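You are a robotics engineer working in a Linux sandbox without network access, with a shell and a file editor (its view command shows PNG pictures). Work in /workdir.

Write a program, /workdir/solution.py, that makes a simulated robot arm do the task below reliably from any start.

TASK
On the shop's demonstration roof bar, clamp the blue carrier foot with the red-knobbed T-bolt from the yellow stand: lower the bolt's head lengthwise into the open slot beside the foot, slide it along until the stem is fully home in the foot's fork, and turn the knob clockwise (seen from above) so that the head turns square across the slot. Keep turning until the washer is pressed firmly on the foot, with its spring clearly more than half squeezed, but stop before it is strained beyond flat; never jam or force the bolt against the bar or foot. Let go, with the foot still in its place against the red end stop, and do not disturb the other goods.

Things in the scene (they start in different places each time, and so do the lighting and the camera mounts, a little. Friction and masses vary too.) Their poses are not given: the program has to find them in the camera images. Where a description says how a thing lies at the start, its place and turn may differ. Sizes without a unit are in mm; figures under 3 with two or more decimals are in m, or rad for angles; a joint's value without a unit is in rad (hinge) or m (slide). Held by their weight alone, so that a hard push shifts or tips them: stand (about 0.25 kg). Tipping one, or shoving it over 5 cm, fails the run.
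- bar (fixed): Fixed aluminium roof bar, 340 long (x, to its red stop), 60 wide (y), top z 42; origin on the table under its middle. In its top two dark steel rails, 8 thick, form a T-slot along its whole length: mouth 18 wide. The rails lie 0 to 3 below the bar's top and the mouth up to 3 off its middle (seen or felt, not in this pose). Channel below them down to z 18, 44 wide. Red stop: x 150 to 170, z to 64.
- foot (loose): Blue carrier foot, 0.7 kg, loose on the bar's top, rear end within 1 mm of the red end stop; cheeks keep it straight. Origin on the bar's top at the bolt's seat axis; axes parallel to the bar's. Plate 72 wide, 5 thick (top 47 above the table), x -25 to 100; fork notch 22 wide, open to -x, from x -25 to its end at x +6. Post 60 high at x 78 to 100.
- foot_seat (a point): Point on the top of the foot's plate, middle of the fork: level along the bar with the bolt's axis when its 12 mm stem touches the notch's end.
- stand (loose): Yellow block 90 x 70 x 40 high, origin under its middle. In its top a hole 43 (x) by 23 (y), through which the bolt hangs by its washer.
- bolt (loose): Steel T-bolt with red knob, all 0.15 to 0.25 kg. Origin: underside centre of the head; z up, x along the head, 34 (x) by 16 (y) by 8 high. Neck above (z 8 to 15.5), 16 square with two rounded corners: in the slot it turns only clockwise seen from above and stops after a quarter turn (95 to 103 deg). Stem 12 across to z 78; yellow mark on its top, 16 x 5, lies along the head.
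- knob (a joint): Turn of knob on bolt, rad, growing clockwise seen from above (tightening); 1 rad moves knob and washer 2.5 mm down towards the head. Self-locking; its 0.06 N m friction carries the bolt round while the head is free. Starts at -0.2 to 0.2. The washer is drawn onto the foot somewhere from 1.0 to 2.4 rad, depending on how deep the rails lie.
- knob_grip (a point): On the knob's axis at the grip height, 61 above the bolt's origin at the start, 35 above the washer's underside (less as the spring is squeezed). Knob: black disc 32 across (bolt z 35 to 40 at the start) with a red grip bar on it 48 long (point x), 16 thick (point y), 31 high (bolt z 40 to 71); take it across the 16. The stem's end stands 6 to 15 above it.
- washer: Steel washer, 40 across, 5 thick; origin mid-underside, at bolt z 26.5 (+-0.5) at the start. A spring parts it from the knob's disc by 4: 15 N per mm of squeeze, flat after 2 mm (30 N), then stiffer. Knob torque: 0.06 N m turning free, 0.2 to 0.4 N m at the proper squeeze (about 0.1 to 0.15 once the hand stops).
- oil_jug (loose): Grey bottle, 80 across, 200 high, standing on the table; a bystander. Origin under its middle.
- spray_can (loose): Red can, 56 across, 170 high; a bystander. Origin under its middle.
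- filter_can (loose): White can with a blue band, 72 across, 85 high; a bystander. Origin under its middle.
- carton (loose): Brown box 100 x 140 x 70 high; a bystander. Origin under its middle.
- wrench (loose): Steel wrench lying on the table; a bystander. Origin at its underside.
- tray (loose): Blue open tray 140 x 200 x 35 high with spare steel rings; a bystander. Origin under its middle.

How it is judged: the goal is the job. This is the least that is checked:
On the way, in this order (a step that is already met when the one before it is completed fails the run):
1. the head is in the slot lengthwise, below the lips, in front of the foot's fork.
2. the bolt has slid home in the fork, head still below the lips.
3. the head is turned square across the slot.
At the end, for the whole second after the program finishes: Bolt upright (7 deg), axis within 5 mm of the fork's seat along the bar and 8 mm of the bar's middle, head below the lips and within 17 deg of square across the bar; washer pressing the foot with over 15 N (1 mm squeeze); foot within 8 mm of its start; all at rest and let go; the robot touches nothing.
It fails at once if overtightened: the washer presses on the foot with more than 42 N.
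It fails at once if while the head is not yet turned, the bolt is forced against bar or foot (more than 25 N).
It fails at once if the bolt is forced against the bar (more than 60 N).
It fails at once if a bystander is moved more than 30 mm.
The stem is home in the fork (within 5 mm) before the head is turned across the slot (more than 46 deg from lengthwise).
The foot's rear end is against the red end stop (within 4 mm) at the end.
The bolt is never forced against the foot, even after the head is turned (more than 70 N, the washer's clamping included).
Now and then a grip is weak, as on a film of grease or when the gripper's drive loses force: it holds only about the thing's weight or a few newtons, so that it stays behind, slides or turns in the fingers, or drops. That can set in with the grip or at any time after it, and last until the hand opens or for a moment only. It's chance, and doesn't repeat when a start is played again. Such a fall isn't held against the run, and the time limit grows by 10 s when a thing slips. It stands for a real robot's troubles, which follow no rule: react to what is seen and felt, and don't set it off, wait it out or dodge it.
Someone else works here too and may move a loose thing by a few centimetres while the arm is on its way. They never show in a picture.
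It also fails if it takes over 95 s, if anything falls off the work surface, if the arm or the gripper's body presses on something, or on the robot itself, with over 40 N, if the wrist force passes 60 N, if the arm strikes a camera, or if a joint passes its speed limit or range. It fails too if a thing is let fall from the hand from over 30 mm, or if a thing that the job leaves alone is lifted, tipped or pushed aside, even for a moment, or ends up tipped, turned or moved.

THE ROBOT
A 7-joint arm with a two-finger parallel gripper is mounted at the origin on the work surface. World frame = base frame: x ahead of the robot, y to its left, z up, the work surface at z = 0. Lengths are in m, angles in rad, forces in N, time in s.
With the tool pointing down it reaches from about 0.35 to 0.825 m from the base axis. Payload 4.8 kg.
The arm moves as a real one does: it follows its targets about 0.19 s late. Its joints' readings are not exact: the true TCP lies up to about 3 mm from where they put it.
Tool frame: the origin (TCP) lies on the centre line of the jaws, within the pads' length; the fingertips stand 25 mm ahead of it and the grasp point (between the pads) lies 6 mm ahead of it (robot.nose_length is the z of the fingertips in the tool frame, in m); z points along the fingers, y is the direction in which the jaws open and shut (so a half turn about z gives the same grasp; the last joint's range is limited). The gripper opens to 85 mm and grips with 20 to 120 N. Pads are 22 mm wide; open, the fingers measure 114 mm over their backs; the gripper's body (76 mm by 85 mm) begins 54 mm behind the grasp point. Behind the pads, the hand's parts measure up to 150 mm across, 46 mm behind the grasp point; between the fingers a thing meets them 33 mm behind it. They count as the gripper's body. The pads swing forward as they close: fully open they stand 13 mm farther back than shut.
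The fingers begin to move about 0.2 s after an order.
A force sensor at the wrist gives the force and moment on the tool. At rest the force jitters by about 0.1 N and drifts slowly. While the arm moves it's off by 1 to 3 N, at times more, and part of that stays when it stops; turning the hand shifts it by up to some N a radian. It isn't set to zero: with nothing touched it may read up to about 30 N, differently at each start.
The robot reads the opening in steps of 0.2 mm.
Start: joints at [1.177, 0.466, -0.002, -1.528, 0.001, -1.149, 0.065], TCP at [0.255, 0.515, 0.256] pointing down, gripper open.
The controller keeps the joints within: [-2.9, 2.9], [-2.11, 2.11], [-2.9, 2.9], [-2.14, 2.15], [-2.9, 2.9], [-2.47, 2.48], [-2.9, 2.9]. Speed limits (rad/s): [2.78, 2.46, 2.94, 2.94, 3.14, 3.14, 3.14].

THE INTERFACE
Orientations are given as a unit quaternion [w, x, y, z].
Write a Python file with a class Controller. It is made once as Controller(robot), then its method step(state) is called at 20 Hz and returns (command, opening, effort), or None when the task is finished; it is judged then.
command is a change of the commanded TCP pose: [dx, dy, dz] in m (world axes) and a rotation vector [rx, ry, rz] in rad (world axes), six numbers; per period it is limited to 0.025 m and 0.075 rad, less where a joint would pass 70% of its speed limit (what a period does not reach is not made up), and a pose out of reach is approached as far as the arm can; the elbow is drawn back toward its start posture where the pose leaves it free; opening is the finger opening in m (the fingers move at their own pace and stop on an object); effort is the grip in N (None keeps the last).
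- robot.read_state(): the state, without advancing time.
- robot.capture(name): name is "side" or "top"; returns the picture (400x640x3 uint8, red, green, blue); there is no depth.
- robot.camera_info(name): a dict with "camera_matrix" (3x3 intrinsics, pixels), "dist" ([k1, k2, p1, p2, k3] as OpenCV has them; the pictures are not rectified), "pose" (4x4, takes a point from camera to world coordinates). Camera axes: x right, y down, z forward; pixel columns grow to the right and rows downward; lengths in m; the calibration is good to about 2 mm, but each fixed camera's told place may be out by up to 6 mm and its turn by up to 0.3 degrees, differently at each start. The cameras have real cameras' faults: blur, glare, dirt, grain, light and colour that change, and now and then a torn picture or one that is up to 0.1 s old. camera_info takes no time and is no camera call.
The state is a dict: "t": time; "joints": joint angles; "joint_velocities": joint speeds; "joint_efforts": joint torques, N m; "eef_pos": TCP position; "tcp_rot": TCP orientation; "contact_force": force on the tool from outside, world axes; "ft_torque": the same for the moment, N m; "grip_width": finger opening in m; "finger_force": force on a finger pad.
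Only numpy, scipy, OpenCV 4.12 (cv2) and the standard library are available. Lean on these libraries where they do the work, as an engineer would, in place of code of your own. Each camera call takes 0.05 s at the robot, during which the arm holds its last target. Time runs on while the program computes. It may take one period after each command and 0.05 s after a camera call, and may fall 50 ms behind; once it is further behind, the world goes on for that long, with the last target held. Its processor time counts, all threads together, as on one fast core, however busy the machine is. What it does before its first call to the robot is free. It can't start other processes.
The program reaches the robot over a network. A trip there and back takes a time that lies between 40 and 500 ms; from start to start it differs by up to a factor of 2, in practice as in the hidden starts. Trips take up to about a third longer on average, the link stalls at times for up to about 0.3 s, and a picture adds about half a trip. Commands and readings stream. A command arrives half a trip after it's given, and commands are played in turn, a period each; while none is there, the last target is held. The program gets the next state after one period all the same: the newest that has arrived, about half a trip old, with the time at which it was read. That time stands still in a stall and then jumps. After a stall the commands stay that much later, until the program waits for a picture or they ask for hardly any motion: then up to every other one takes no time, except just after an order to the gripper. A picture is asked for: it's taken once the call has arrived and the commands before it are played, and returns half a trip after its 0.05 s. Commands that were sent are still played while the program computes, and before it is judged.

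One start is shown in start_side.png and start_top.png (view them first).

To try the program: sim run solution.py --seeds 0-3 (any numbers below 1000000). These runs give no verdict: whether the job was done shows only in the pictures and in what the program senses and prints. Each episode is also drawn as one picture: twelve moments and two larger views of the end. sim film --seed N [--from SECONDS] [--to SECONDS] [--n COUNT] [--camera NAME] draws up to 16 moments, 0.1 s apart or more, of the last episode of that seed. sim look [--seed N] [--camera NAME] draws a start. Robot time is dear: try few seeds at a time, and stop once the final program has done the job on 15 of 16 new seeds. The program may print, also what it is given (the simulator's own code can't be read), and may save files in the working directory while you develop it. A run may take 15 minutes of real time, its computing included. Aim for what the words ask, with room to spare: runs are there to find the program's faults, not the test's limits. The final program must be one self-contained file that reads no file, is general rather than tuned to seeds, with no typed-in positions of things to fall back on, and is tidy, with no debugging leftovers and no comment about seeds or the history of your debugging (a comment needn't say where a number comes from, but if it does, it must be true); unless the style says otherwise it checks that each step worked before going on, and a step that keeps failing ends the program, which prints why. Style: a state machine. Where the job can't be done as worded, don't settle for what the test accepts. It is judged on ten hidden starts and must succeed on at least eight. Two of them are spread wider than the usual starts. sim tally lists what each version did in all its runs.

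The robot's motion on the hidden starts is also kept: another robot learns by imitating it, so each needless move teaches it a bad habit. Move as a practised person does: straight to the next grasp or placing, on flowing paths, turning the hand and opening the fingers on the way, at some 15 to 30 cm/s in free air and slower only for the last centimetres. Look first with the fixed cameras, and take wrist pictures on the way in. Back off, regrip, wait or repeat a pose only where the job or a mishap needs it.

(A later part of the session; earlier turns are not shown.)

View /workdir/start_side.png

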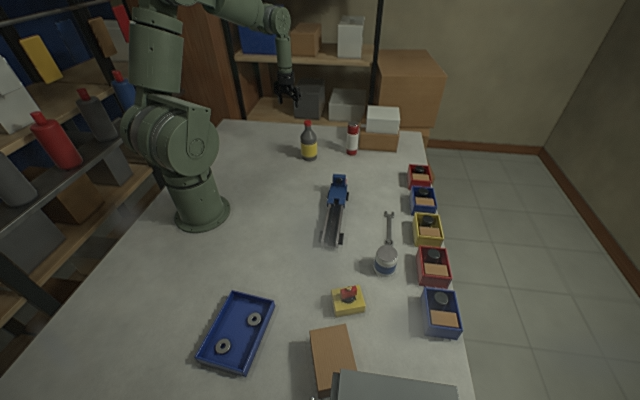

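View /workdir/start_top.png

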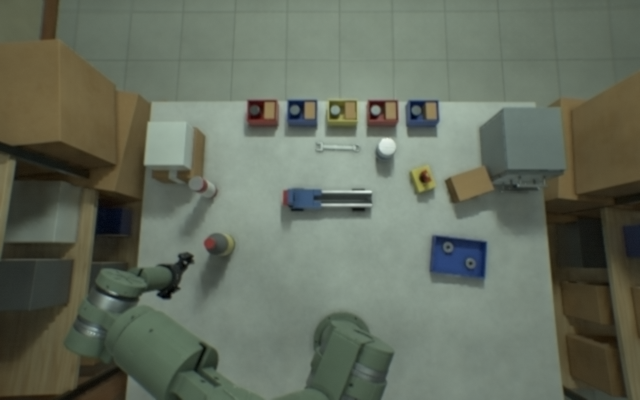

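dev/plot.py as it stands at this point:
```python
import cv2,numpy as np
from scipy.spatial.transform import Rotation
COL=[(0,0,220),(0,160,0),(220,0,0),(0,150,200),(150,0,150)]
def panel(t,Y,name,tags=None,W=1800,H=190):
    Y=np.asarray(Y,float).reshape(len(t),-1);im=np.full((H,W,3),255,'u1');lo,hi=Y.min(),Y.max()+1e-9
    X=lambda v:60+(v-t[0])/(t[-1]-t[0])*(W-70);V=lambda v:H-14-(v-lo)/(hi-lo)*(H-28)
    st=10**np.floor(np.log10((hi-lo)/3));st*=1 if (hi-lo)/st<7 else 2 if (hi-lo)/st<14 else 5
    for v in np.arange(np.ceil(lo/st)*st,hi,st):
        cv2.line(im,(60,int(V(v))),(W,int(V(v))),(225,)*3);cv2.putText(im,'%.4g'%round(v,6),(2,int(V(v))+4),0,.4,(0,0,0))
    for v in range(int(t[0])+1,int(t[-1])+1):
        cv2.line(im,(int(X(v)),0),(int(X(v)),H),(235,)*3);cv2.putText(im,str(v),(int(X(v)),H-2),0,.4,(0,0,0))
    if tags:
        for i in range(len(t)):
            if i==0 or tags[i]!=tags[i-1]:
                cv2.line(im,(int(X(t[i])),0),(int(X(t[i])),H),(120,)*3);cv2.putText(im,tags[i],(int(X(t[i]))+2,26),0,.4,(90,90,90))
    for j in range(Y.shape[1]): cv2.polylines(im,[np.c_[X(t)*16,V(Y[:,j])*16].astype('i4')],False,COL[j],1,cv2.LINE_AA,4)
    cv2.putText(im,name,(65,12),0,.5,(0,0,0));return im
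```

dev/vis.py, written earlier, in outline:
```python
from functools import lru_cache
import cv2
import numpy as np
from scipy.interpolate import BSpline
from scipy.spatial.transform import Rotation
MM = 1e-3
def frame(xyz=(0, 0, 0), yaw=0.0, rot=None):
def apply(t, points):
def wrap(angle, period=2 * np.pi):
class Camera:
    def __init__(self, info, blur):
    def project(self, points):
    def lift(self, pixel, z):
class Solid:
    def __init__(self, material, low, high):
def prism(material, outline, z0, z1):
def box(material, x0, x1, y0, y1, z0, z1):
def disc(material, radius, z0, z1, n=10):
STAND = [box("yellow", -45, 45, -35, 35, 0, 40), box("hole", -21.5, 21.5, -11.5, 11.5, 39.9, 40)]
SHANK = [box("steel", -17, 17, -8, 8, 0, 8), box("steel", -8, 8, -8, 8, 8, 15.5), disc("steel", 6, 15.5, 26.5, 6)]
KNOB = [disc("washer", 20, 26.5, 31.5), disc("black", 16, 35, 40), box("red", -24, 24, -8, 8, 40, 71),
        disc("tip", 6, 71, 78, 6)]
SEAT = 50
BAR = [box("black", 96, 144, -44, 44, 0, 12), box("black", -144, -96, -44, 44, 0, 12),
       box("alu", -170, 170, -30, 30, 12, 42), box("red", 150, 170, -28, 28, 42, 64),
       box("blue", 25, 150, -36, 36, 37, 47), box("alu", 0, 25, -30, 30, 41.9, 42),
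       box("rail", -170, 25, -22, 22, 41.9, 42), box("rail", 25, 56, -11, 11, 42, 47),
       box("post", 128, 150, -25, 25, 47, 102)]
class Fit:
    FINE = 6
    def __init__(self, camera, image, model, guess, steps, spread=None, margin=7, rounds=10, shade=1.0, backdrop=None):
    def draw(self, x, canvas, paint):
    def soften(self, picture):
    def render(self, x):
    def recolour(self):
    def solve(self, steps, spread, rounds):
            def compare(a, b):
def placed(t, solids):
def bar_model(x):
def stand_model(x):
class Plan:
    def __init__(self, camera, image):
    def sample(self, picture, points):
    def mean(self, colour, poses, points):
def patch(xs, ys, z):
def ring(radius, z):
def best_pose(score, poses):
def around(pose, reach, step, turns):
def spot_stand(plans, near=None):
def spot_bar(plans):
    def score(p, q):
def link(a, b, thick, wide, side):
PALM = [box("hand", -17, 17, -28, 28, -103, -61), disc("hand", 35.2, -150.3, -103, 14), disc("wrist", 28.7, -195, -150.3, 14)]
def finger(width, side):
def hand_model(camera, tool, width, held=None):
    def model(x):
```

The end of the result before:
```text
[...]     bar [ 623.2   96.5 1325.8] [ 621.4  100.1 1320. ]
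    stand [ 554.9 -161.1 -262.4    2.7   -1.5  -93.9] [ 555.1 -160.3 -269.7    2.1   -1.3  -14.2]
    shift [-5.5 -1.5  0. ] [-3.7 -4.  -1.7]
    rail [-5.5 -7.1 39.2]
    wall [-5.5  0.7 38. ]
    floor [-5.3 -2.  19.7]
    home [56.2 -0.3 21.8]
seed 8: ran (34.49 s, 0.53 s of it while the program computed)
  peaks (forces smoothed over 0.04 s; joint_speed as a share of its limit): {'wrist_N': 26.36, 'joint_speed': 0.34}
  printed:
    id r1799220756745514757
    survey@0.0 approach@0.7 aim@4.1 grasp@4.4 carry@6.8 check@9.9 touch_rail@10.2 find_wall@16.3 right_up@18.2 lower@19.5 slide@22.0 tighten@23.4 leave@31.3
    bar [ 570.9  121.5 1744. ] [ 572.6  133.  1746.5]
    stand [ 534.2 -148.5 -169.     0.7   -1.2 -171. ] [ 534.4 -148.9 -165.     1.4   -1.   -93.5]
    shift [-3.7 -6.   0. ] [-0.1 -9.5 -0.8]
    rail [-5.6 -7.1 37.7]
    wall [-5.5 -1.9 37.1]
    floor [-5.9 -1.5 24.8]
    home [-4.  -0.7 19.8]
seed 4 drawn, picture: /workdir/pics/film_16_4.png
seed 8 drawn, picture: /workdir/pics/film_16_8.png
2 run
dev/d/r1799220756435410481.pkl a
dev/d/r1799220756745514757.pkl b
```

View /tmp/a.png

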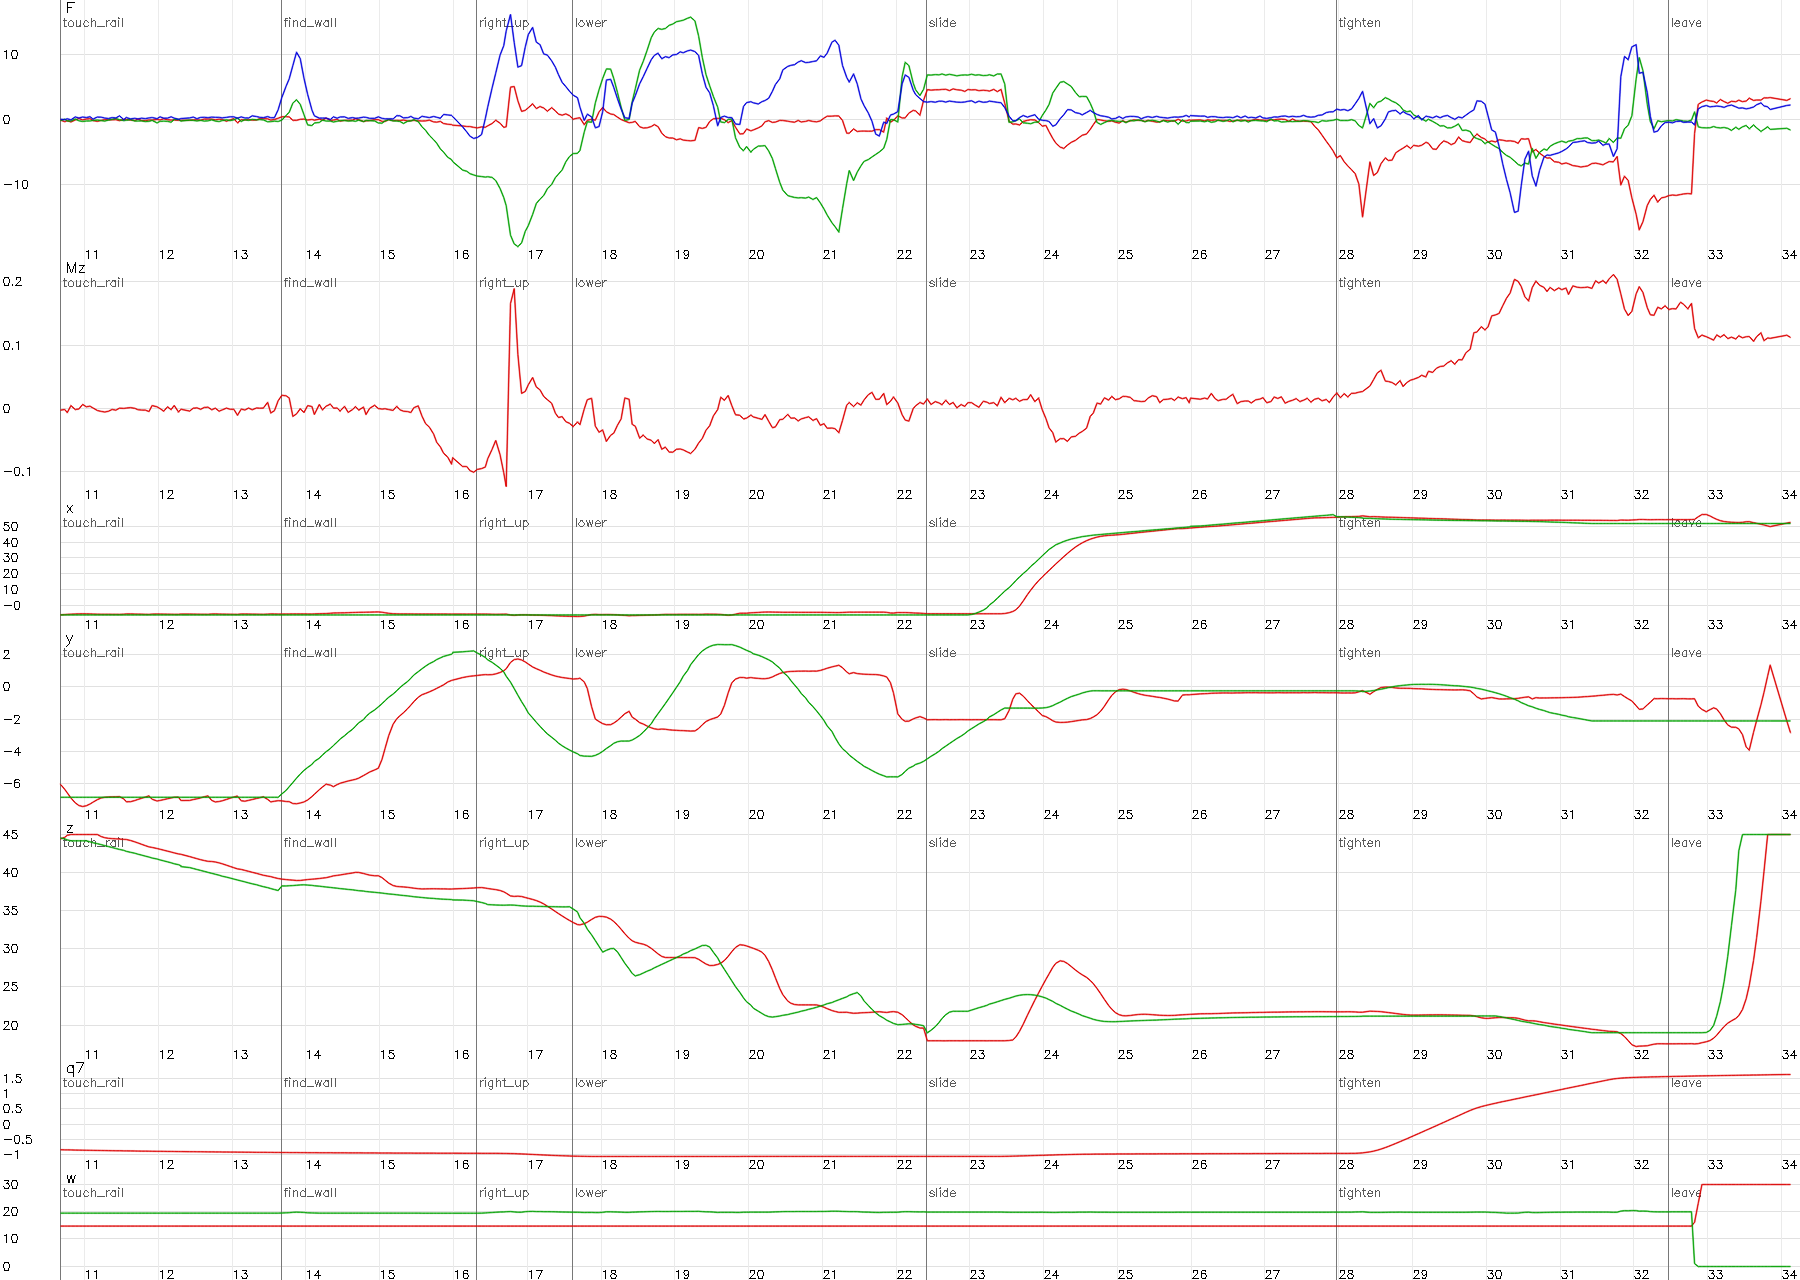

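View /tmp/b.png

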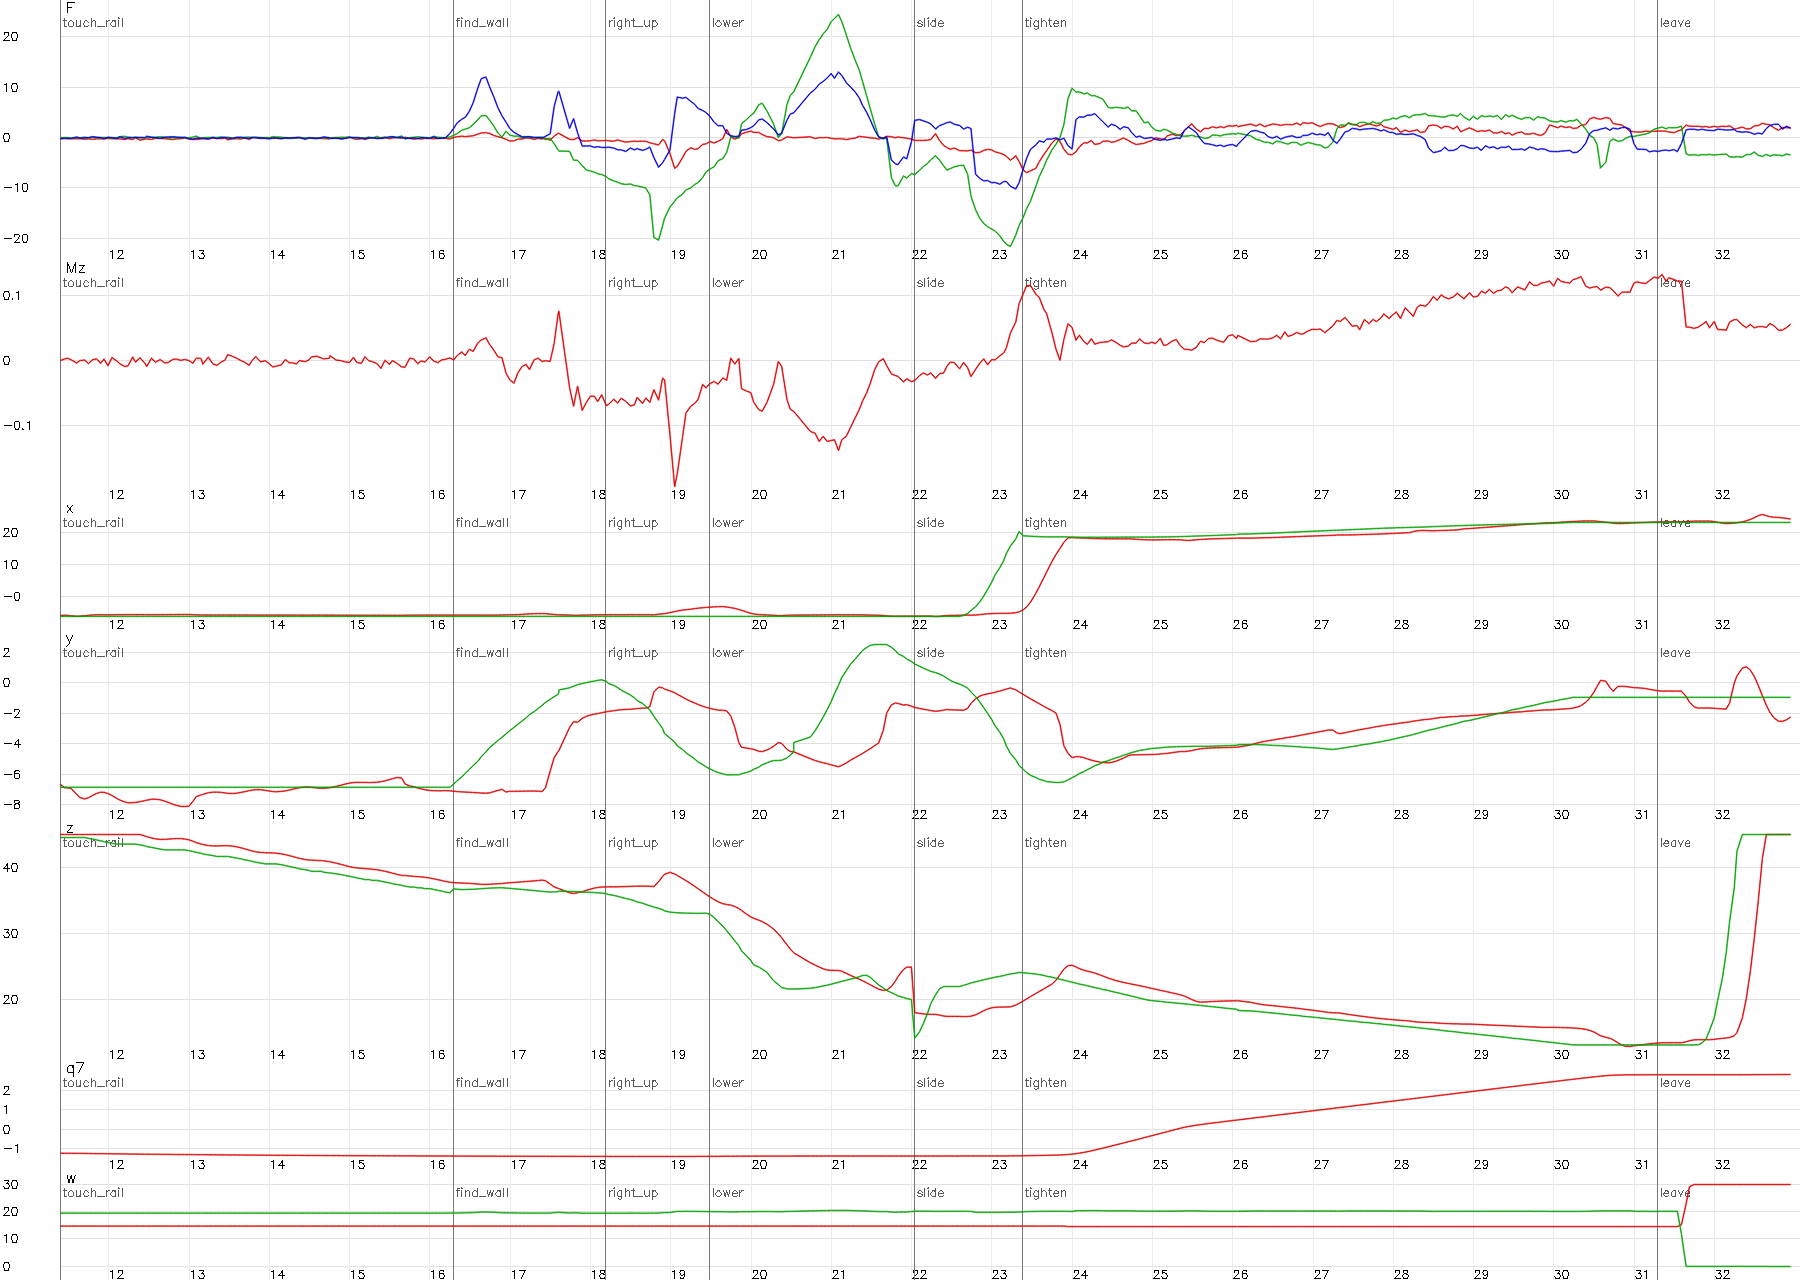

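```bash
cd /workdir; cat > dev/kin.py <<'E'
import sys,pickle,glob;sys.path.insert(0,'dev')
from plot import *
from vis import frame,tool_frame
from scipy.optimize import least_squares
np.set_printoptions(precision=4,suppress=True,linewidth=170)
AX=np.array([[0,0,1],[0,1,0],[0,0,1],[0,-1,0],[0,0,1],[0,-1,0],[0,0,1.]])
def fk(q,D,sg=None):
    T=np.eye(4);J=[];d=[0,D[0],0,D[1],0,D[2],0]
    for i in range(7):
        T=T@frame((0,0,d[i]));J.append((T[:3,3].copy(),T[:3,:3]@AX[i]));T=T@frame(rot=Rotation.from_rotvec(AX[i]*q[i]).as_matrix())
    T=T@frame((0,0,D[3]),np.pi)
    return T,np.array([np.r_[np.cross(a,T[:3,3]-o),a] for o,a in J]).T
if __name__=='__main__':
    d=pickle.load(open(sorted(glob.glob('dev/d/r*.pkl'))[0],'rb'));L=d['log'][::5]
    r=least_squares(lambda D:np.concatenate([fk(l['joints'],D)[0][:3,3]-l['eef_pos'] for l in L]),[.3,.4,.4,.25]);print(r.x,np.abs(r.fun).max())
    print(fk(L[40]['joints'],r.x)[0],tool_frame(L[40]))
E
python3 dev/kin.py
```

```text
[0.5468 0.4275 0.4164 0.4996] 0.053068387391033645
[[ 0.2961  0.9335  0.202   0.6217]
 [ 0.9551 -0.2921 -0.0499  0.1181]
 [ 0.0124  0.2077 -0.9781  0.1088]
 [ 0.      0.      0.      1.    ]] [[ 0.2961  0.9336  0.202   0.6188]
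 [ 0.9551 -0.2921 -0.0499  0.096 ]
 [ 0.0124  0.2077 -0.9781  0.1123]
 [ 0.      0.      0.      1.    ]]
```

```bash
cd /workdir; cat > dev/kin.py <<'E'
import sys,pickle,glob;sys.path.insert(0,'dev')
from plot import *
from vis import frame,tool_frame,turn_between if False else frame
E
cat > dev/kin.py <<'E'
import sys,pickle,glob;sys.path.insert(0,'dev')
from plot import *
from vis import frame,tool_frame
np.set_printoptions(precision=4,suppress=True,linewidth=170)
AX=np.array([[0,0,1],[0,1,0],[0,0,1],[0,-1,0],[0,0,1],[0,-1,0],[0,0,1.]])
def rots(q):
    R=[np.eye(3)]
    for i in range(7):R.append(R[-1]@Rotation.from_rotvec(AX[i]*q[i]).as_matrix())
    return R
L=sum([pickle.load(open(f,'rb'))['log'][::5] for f in sorted(glob.glob('dev/d/[er]*.pkl'))[:4]],[])
A=np.vstack([np.hstack(rots(l['joints'])) for l in L]);b=np.concatenate([l['eef_pos'] for l in L])
O=np.linalg.lstsq(A,b,rcond=1e-6)[0]
def jac(q):
    R=rots(q);P=np.cumsum([r@o for r,o in zip(R,O.reshape(-1,3))],0)
    return np.array([np.r_[np.cross(R[i]@AX[i],P[-1]-P[i]),R[i]@AX[i]] for i in range(7)]).T
if __name__=='__main__':
  print(O.reshape(-1,3),np.abs(A@O-b).max())
  for fn,o in zip(sorted(glob.glob('dev/d/r*.pkl'))[:2],'ab'):
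    d=pickle.load(open(fn,'rb'));L=[l for l in d['log'] if 'b' in l and l['tag'] not in('tighten','leave')];g=lambda k:np.array([l[k] for l in L]);t=g('t');tags=list(g('tag'))
    q=g('joints');print(q[50],'\n',jac(q[50]))
    E=[];X=[]
    for l in L:
        T=tool_frame(l);J=jac(l['joints']);E.append(np.linalg.pinv(J)@np.r_[l['target'][:3,3]-T[:3,3],Rotation.from_matrix(l['target'][:3,:3]@T[:3,:3].T).as_rotvec()])
    E=np.array(E);tau=g('joint_efforts')
    cv2.imwrite('/tmp/%s.png'%o,np.vstack([panel(t,g('f'),'F',tags,H=140)]+sum([[panel(t,np.c_[g('joint_velocities')[:,j].clip(-.02,.02),E[:,j].clip(-.02,.02)]*1e3,'v,err%d'%(j+1),tags,H=170),panel(t,tau[:,j],'tau%d'%(j+1),tags,H=130)] for j in(0,1,3,5)],[])+[panel(t,q[:,[2,4]],'q3,5',tags,H=100)]))
E
python3 dev/kin.py
```

View /tmp/a.png

View /tmp/b.png

```text
[[ 0.     -0.      0.1735]
 [-0.      0.0548  0.1735]
 [ 0.      0.0548  0.2317]
 [-0.     -0.0416  0.2317]
 [-0.     -0.0416  0.2006]
 [ 0.     -0.0319  0.2006]
 [-0.     -0.0319  0.1703]
 [-0.      0.      0.1703]] 1.0547118733938987e-15
[ 0.3029  0.6442 -0.0487 -1.7232 -0.1294 -0.5944 -0.9016] 
 [[-0.0961 -0.2281 -0.036   0.5909 -0.1073  0.3119  0.    ]
 [ 0.619  -0.0713  0.6581  0.1703  0.1564  0.1238 -0.    ]
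 [ 0.     -0.6195 -0.1216  0.3487 -0.0667  0.0584  0.    ]
 [ 0.     -0.2983  0.5732  0.2608  0.6808  0.3469  0.2028]
 [ 0.      0.9545  0.1791 -0.965   0.1624 -0.9303 -0.0497]
 [ 1.      0.      0.7996  0.0292 -0.7142  0.1192 -0.978 ]]
[ 0.3113  0.5525 -0.025  -1.8674 -0.02   -0.5133 -1.3053] 
 [[-0.123  -0.2256 -0.054   0.6058 -0.0956  0.3173  0.    ]
 [ 0.5659 -0.0726  0.6286  0.1854  0.144   0.1018  0.    ]
 [ 0.     -0.5763 -0.087   0.3365 -0.0465  0.0704  0.    ]
 [ 0.     -0.3063  0.4996  0.2859  0.636   0.3002  0.2049]
 [ 0.      0.9519  0.1607 -0.9582  0.1795 -0.9535  0.0375]
 [ 1.      0.      0.8512  0.0131 -0.7505  0.0263 -0.9781]]
```

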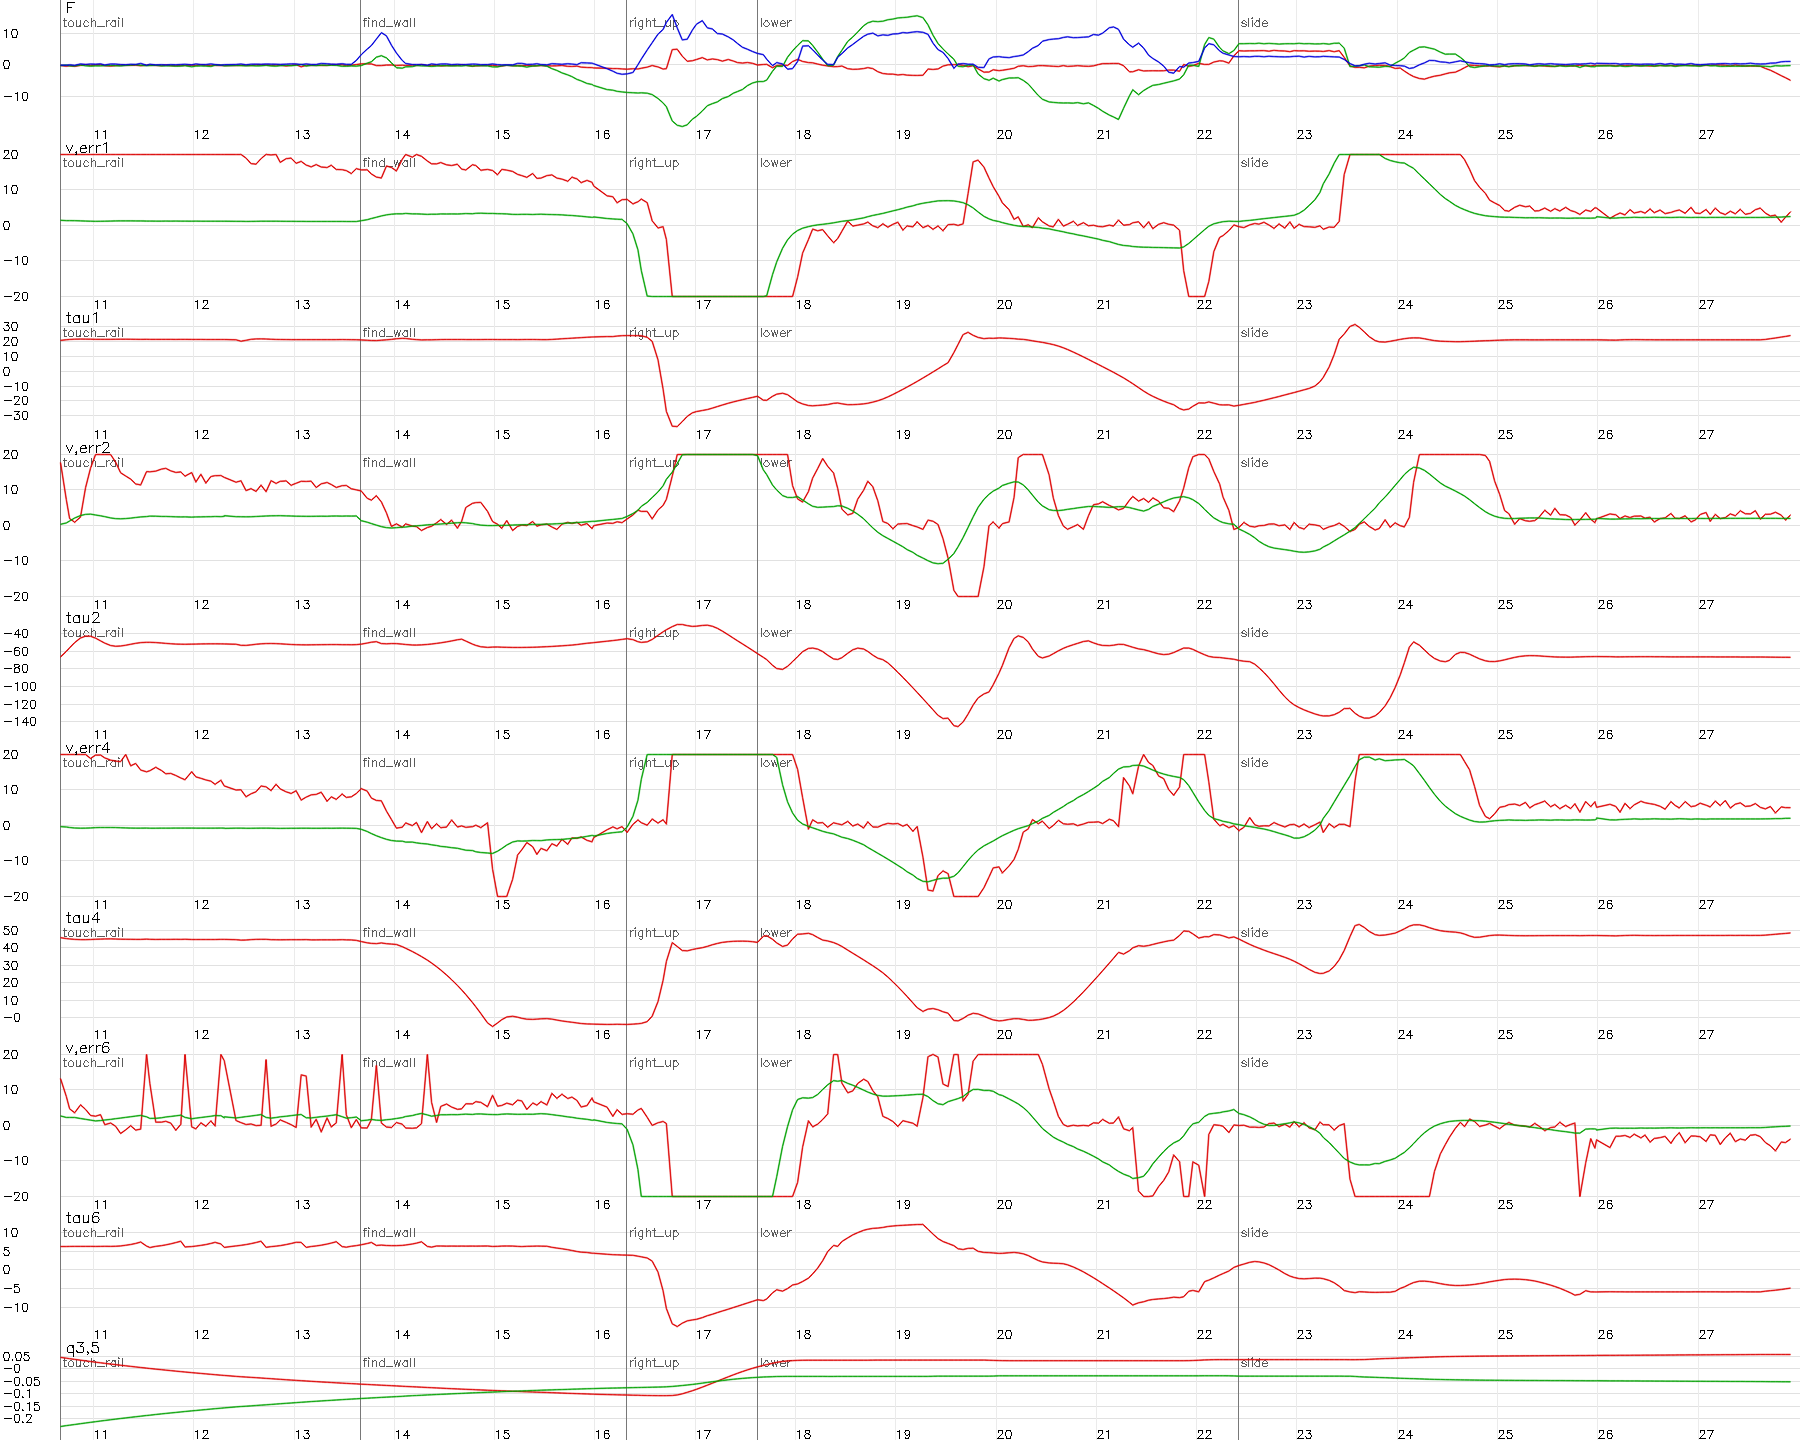

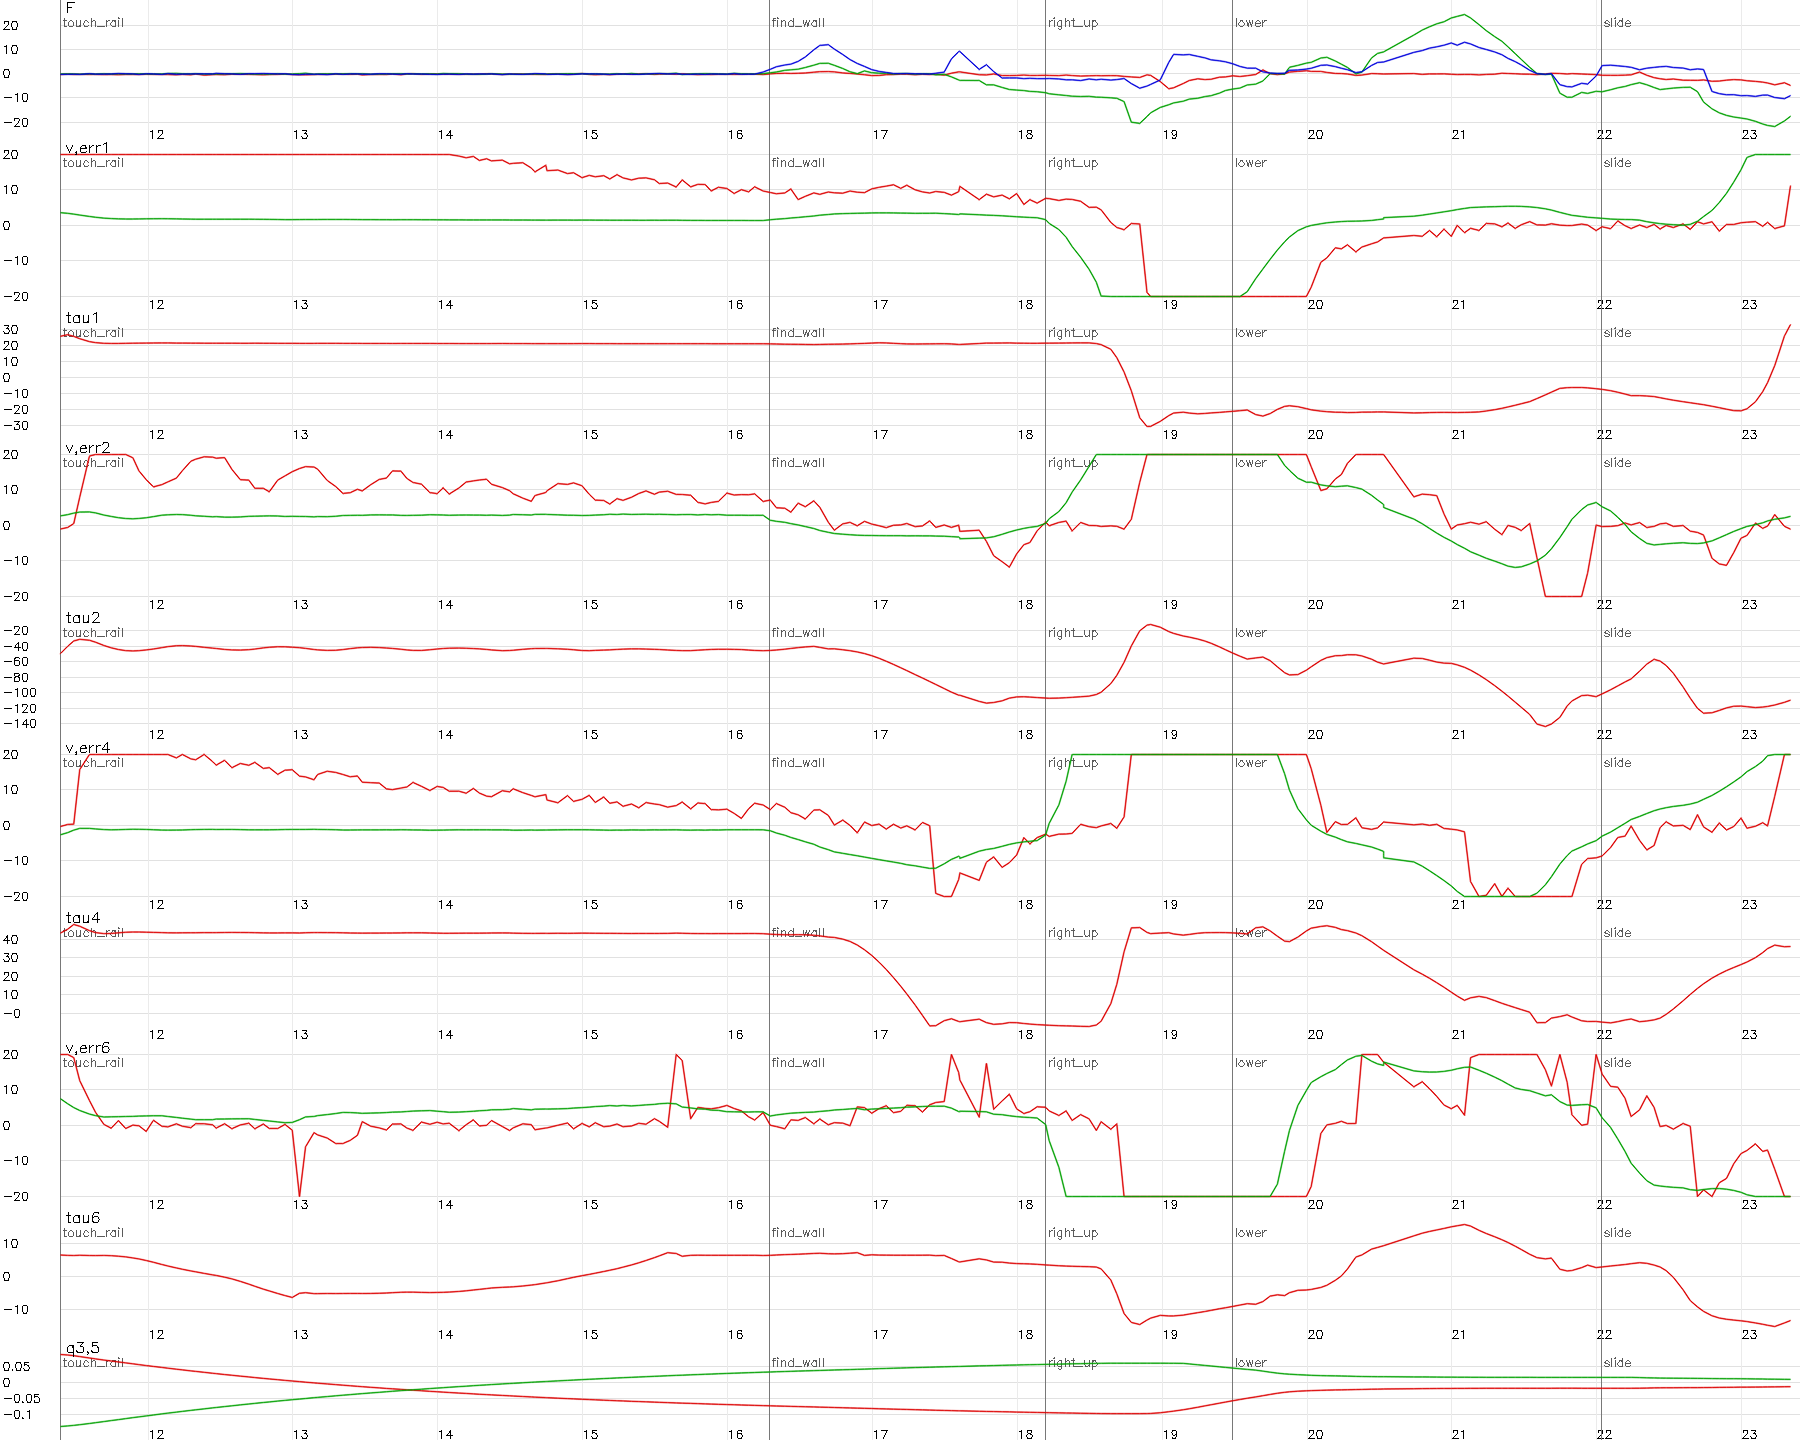

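```bash
cd /workdir; cat > dev/id.py <<'E'
import numpy as np,pickle,time
from scipy.spatial.transform import Rotation
AX=np.array([[0,0,1],[0,1,0],[0,0,1],[0,-1,0],[0,0,1],[0,-1,0],[0,0,1.]])
O=np.array([[0,0,.347],[0,0,0],[0,.1096,.4634],[0,0,0],[0,-.0832,.4012],[0,0,0],[0,-.0638,.3406],[0,0,0]])
def down(yaw): return Rotation.from_euler('z',yaw)*Rotation.from_euler('x',np.pi)
class Controller:
    def __init__(s, robot):
        s.log=[];s.g=s.run();s.p=None;s.tag='go'
    def step(s, st):
        s.st=st
        if s.p is None: s.p=st['eef_pos'].copy(); s.R=Rotation.from_quat(st['tcp_rot'],scalar_first=True)
        p,R=s.p.copy(),s.R
        try: next(s.g)
        except StopIteration:
            pickle.dump(dict(log=s.log),open('dev/d/i%d.pkl'%time.time_ns(),'wb')); return None
        T=np.eye(4);T[:3,:3]=s.R.as_matrix();T[:3,3]=s.p
        s.log.append(dict(st,target=T,tag=s.tag))
        return np.r_[s.p-p,(s.R*R.inv()).as_rotvec()],.02,None
    def move(s,p,R,T,via=None):
        p0,R0=s.p.copy(),s.R; p=np.array(p); w=(R*R0.inv()).as_rotvec(); n=int(T*20)
        for i in range(1,n+1):
            u=i/n;u=u*u*(3-2*u)
            s.p=p0+(p-p0)*u if via is None else (1-u)**2*p0+2*u*(1-u)*via+u*u*p
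            s.R=Rotation.from_rotvec(w*u)*R0; yield
    def run(s):
        yield from s.move([.58,0.05,.2],down(1.57),2.5,np.array([.5,.1,.3]))
        for i in range(60):yield
        s.tag='steps';rng=np.random.default_rng(0);p0,R0=s.p.copy(),s.R
        for k in range(22):
            s.p=p0+rng.uniform(-1,1,3)*.002;s.R=Rotation.from_rotvec(rng.uniform(-1,1,3)*.006)*R0
            for i in range(16):yield
        s.tag='ramps'
        for d in([0,0,-.015],[0,0,.015],[.015,0,0],[-.015,0,0],[0,.04,0],[0,-.04,0]):
            yield from s.move(s.p+d,R0,1.2)
            for i in range(10):yield
E
sim run dev/id.py --seeds 20
cat > dev/t5.py <<'E'
import sys;sys.path.insert(0,'dev')
from kin import *
d=pickle.load(open(sorted(glob.glob('dev/d/i*.pkl'))[0],'rb'));L=[l for l in d['log'] if l['t']>4.5];g=lambda k:np.array([l[k] for l in L]);t=g('t');tags=list(g('tag'))
q=g('joints');E=[]
for l in L:
    T=tool_frame(l);J=jac(l['joints']);E.append(np.linalg.pinv(J)@np.r_[l['target'][:3,3]-T[:3,3],Rotation.from_matrix(l['target'][:3,:3]@T[:3,:3].T).as_rotvec()])
E=np.array(E);tau=g('joint_efforts');n=300
cv2.imwrite('/tmp/a.png',np.vstack(sum([[panel(t[:n],(np.c_[q[:,j],q[:,j]+E[:,j]]-q[0,j])[:n]*1e3,'q%d'%(j+1),H=130),panel(t[:n],tau[:n,j],'tau%d'%(j+1),H=130)] for j in(0,1,2,3,4,5)],[])))
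E
python3 dev/t5.py
```

View /tmp/a.png

```text
seed 20: ran (34.65 s)
  peaks (forces smoothed over 0.04 s; joint_speed as a share of its limit): {'wrist_N': 1.15, 'joint_speed': 0.35}
seed 20 drawn, picture: /workdir/pics/film_17_20.png
1 run
```

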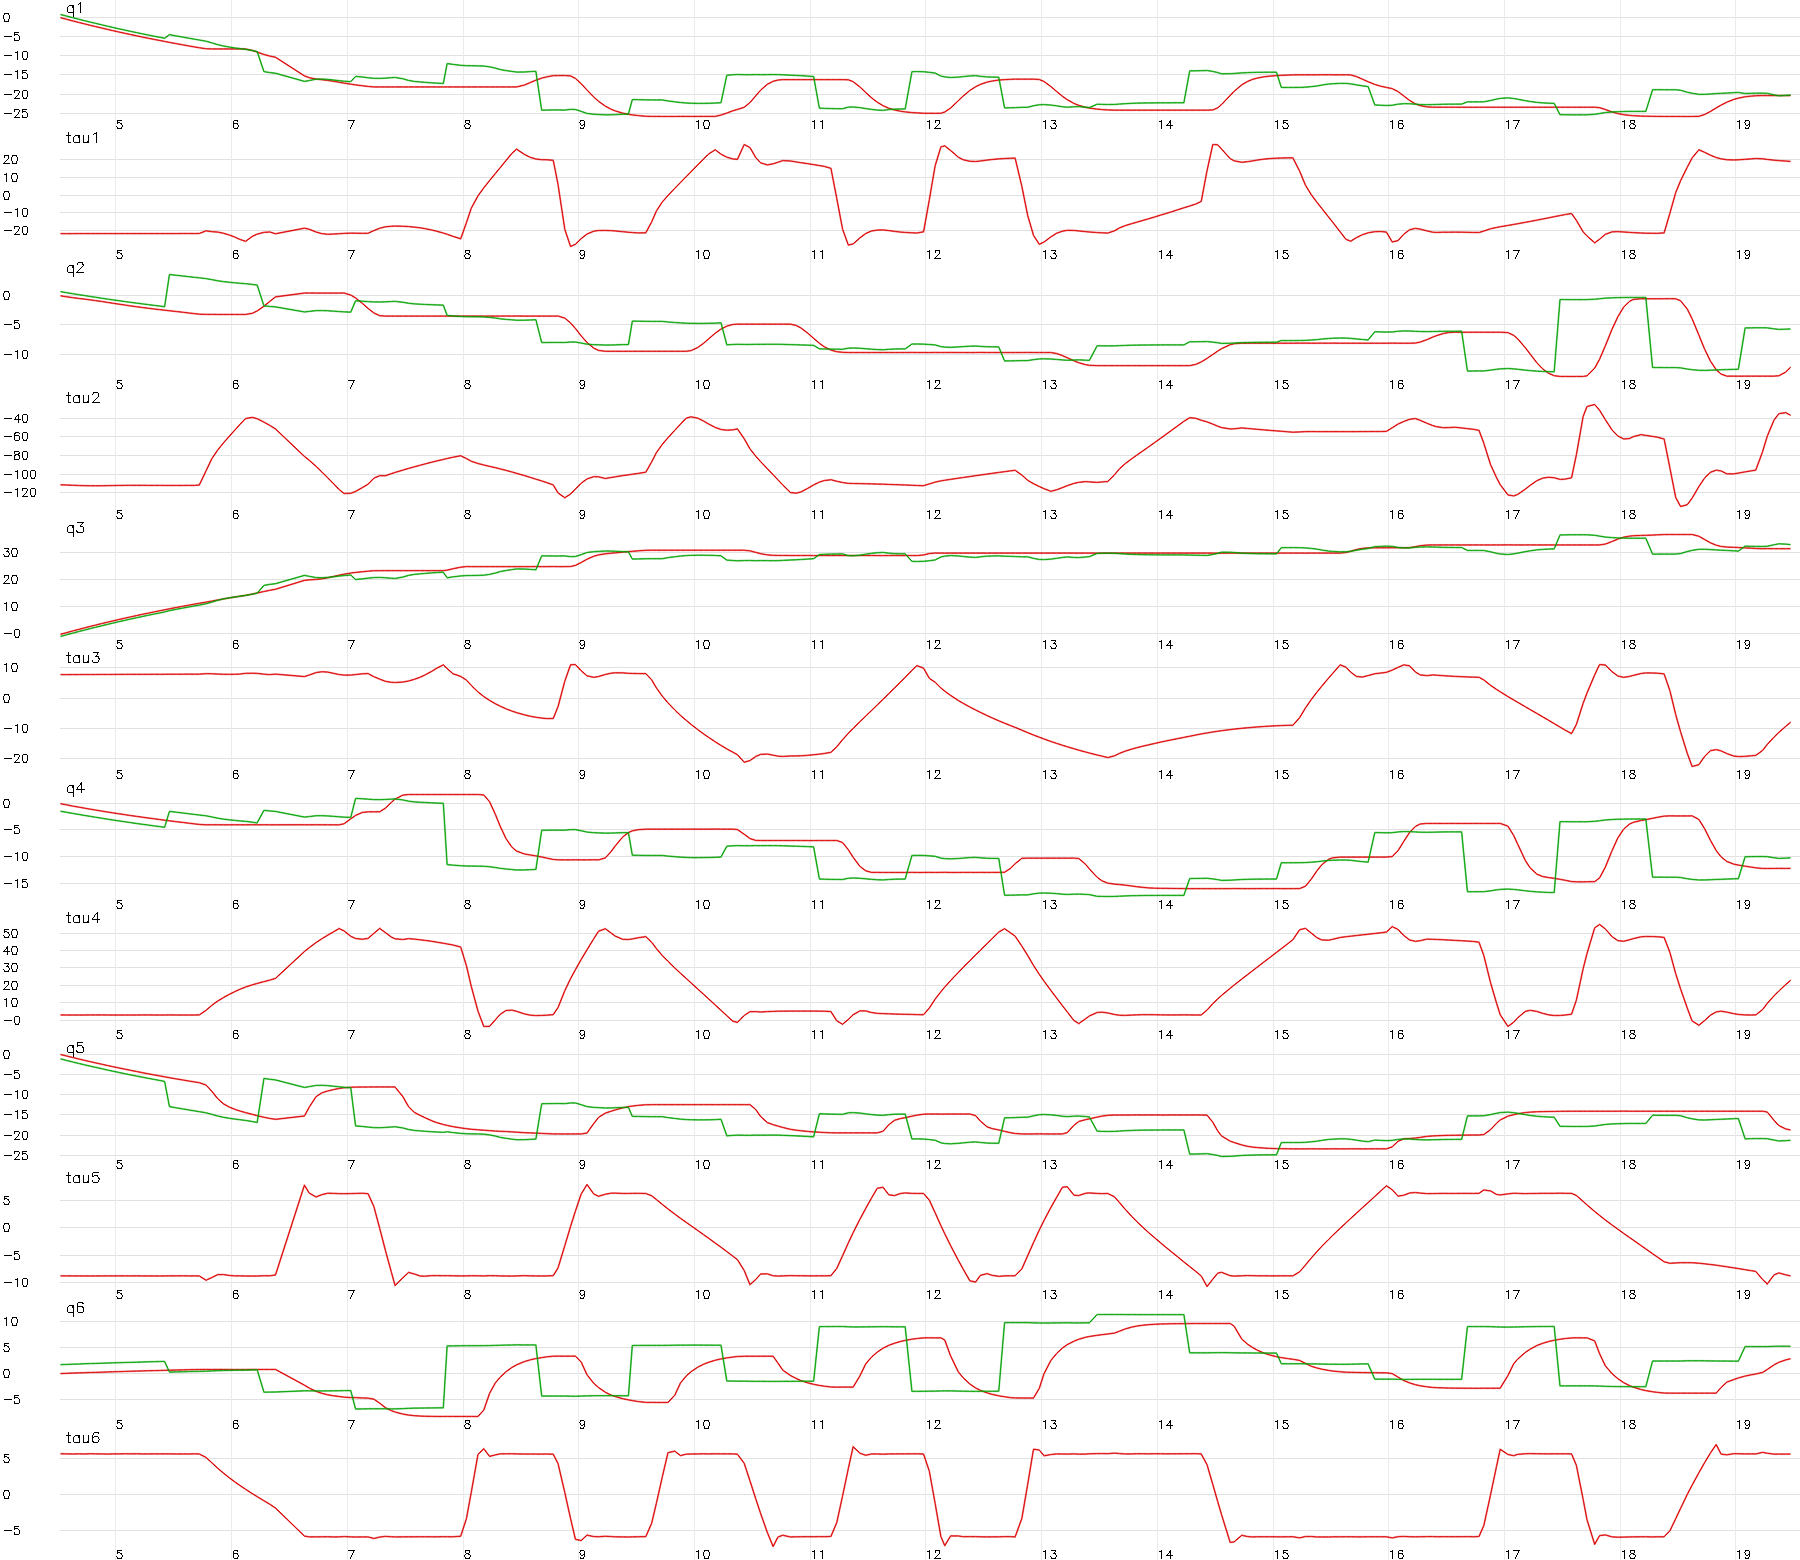

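```bash
cd /workdir; cat > dev/t6.py <<'E'
import sys;sys.path.insert(0,'dev')
from kin import *
d=pickle.load(open(sorted(glob.glob('dev/d/i*.pkl'))[0],'rb'));L=d['log'];g=lambda k:np.array([l[k] for l in L]);t=g('t')
def fk(q):
    R=rots(q);return frame(sum(r@o for r,o in zip(R,O.reshape(-1,3))),rot=R[-1]@np.diag([-1,-1,1]))
def err(A,B):return np.r_[A[:3,3]-B[:3,3],Rotation.from_matrix(A[:3,:3]@B[:3,:3].T).as_rotvec()]
q=g('joints');tau=g('joint_efforts');qv=g('joint_velocities')
print(np.round(t-np.arange(len(t))*.05,2)[::20])
# null-space pull
for i in range(55,110,10):
    J=jac(q[i]);n=np.linalg.svd(J)[2][-1];print(t[i],n,n@qv[i],n@(q[0]-q[i]),n@qv[i]/(n@(q[0]-q[i])))
def ik(rate):
    c=q[0].copy();C=[]
    for l in L:
        J=jac(c);P=np.linalg.pinv(J);c=c+rate*.05*(np.eye(7)-P@J)@(q[0]-c)
        for _ in range(2):c=c+np.linalg.pinv(jac(c))@err(l['target'],fk(c))
        C.append(c)
    return np.array(C)
tk=np.arange(len(t))*.05+np.median(t-np.arange(len(t))*.05)
tf=np.arange(0,t[-1],.005)
m=(t>8)&(t<23);_,iu=np.unique(t,return_index=True);iu=iu[m[iu]]
for rate in(.4,):
  C=ik(rate);print(rate,(C-q)[[60,100,200,400]]*1e3)
  for j in range(7):
    best=[]
    for D in np.arange(0,.3,.01):
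        c=np.interp(tf,tk+D,C[:,j]);qq=np.interp(tf,t,q[:,j]);I=np.interp(t,tf,np.cumsum(c-qq)*.005);e=np.interp(t,tf,c)-q[:,j]
        X=np.c_[I,q[:,j],e,qv[:,j],t][iu];k=3
        X=X[k:]-X[:-k];y=tau[iu,j][k:]-tau[iu,j][:-k];w=np.linalg.lstsq(X,y,rcond=None)[0];best.append((np.std(y-X@w)/np.std(y),D,w))
    r,D,w=min(best,key=lambda b:b[0]);mv=(np.abs(qv[:,j])>.008)&m
    print(j+1,'res %.3f D %.2f'%(r,D),w.round(0),'kp',-w[0]/w[1],'Fc',(np.median(tau[mv&(qv[:,j]>0),j])-np.median(tau[mv&(qv[:,j]<0),j]))/2)
E
python3 dev/t6.py
```

```text
[ 0.   -0.03 -0.02 -0.02 -0.02 -0.03 -0.03 -0.03 -0.03 -0.03 -0.03 -0.03 -0.03 -0.03 -0.03 -0.03 -0.03 -0.04 -0.02 -0.02 -0.03 -0.04 -0.03 -0.02 -0.03 -0.04 -0.03 -0.04
 -0.02 -0.02 -0.02 -0.02 -0.03 -0.02]
2.7167 [-0.4486 -0.1952  0.6648 -0.2178 -0.4094  0.0505  0.3179] 0.03662262283054525 0.10611982312228971 0.3451063312491795
3.225 [-0.4475 -0.1919  0.6634 -0.2189 -0.4121  0.0494  0.3204] 0.02443102400079124 0.09585963175513103 0.25486248542242634
3.7167 [-0.4497 -0.19    0.6647 -0.2194 -0.4095  0.0481  0.3189] 0.025668101623982417 0.07810816182665718 0.3286225283466121
4.225 [-0.4522 -0.1884  0.6653 -0.2196 -0.4068  0.0469  0.3187] 0.02120108539637031 0.06305769968879502 0.33621723439013457
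4.725 [-0.4539 -0.1871  0.6659 -0.2199 -0.4049  0.046   0.3181] 0.01625747044724887 0.05134989176240867 0.3166018445076909
5.225 [-0.4551 -0.186   0.6663 -0.2201 -0.4035  0.0453  0.3178] 0.012947118502028647 0.041964413838201486 0.30852613721587335
0.4 [[-3.3508 -1.6424  5.0577 -2.7012 -4.7609  2.5765  2.215 ]
 [-4.2124 -1.4888  6.5788 -3.7674 -5.5889  2.2118  4.1408]
 [ 3.3396  4.6154 -1.7577 -5.3261 -3.7972  5.1214  2.5683]
 [ 7.7747 -2.8961 -5.5638 -0.8271 -3.8759 -2.5625 14.4349]]
1 res 0.207 D 0.17 [20715. -2565.  2931.  -441.   -23.] kp 8.076511711866264 Fc 20.759084454606217
2 res 0.090 D 0.17 [31520. -4520.  3603.  -615.   -22.] kp 6.973245928677356 Fc 32.588506080559874
3 res 0.454 D 0.22 [10937.  -853.  2586.  -115.    14.] kp 12.825999819936523 Fc 13.598372271103587
4 res 0.101 D 0.17 [16942. -2612.  1220.  -189.    20.] kp 6.486926326772966 Fc 22.543947147851004
5 res 0.240 D 0.17 [ 6951. -1107.   368.   -45.     6.] kp 6.277860222368584 Fc 7.484124333974655
6 res 0.079 D 0.17 [ 6910. -1148.   201.   -24.   -12.] kp 6.021661258146498 Fc 5.714214546702985
7 res 0.300 D 0.17 [1571. -219.   43.   -3.   -1.] kp 7.1854722086861464 Fc 0.7114893434880005
```

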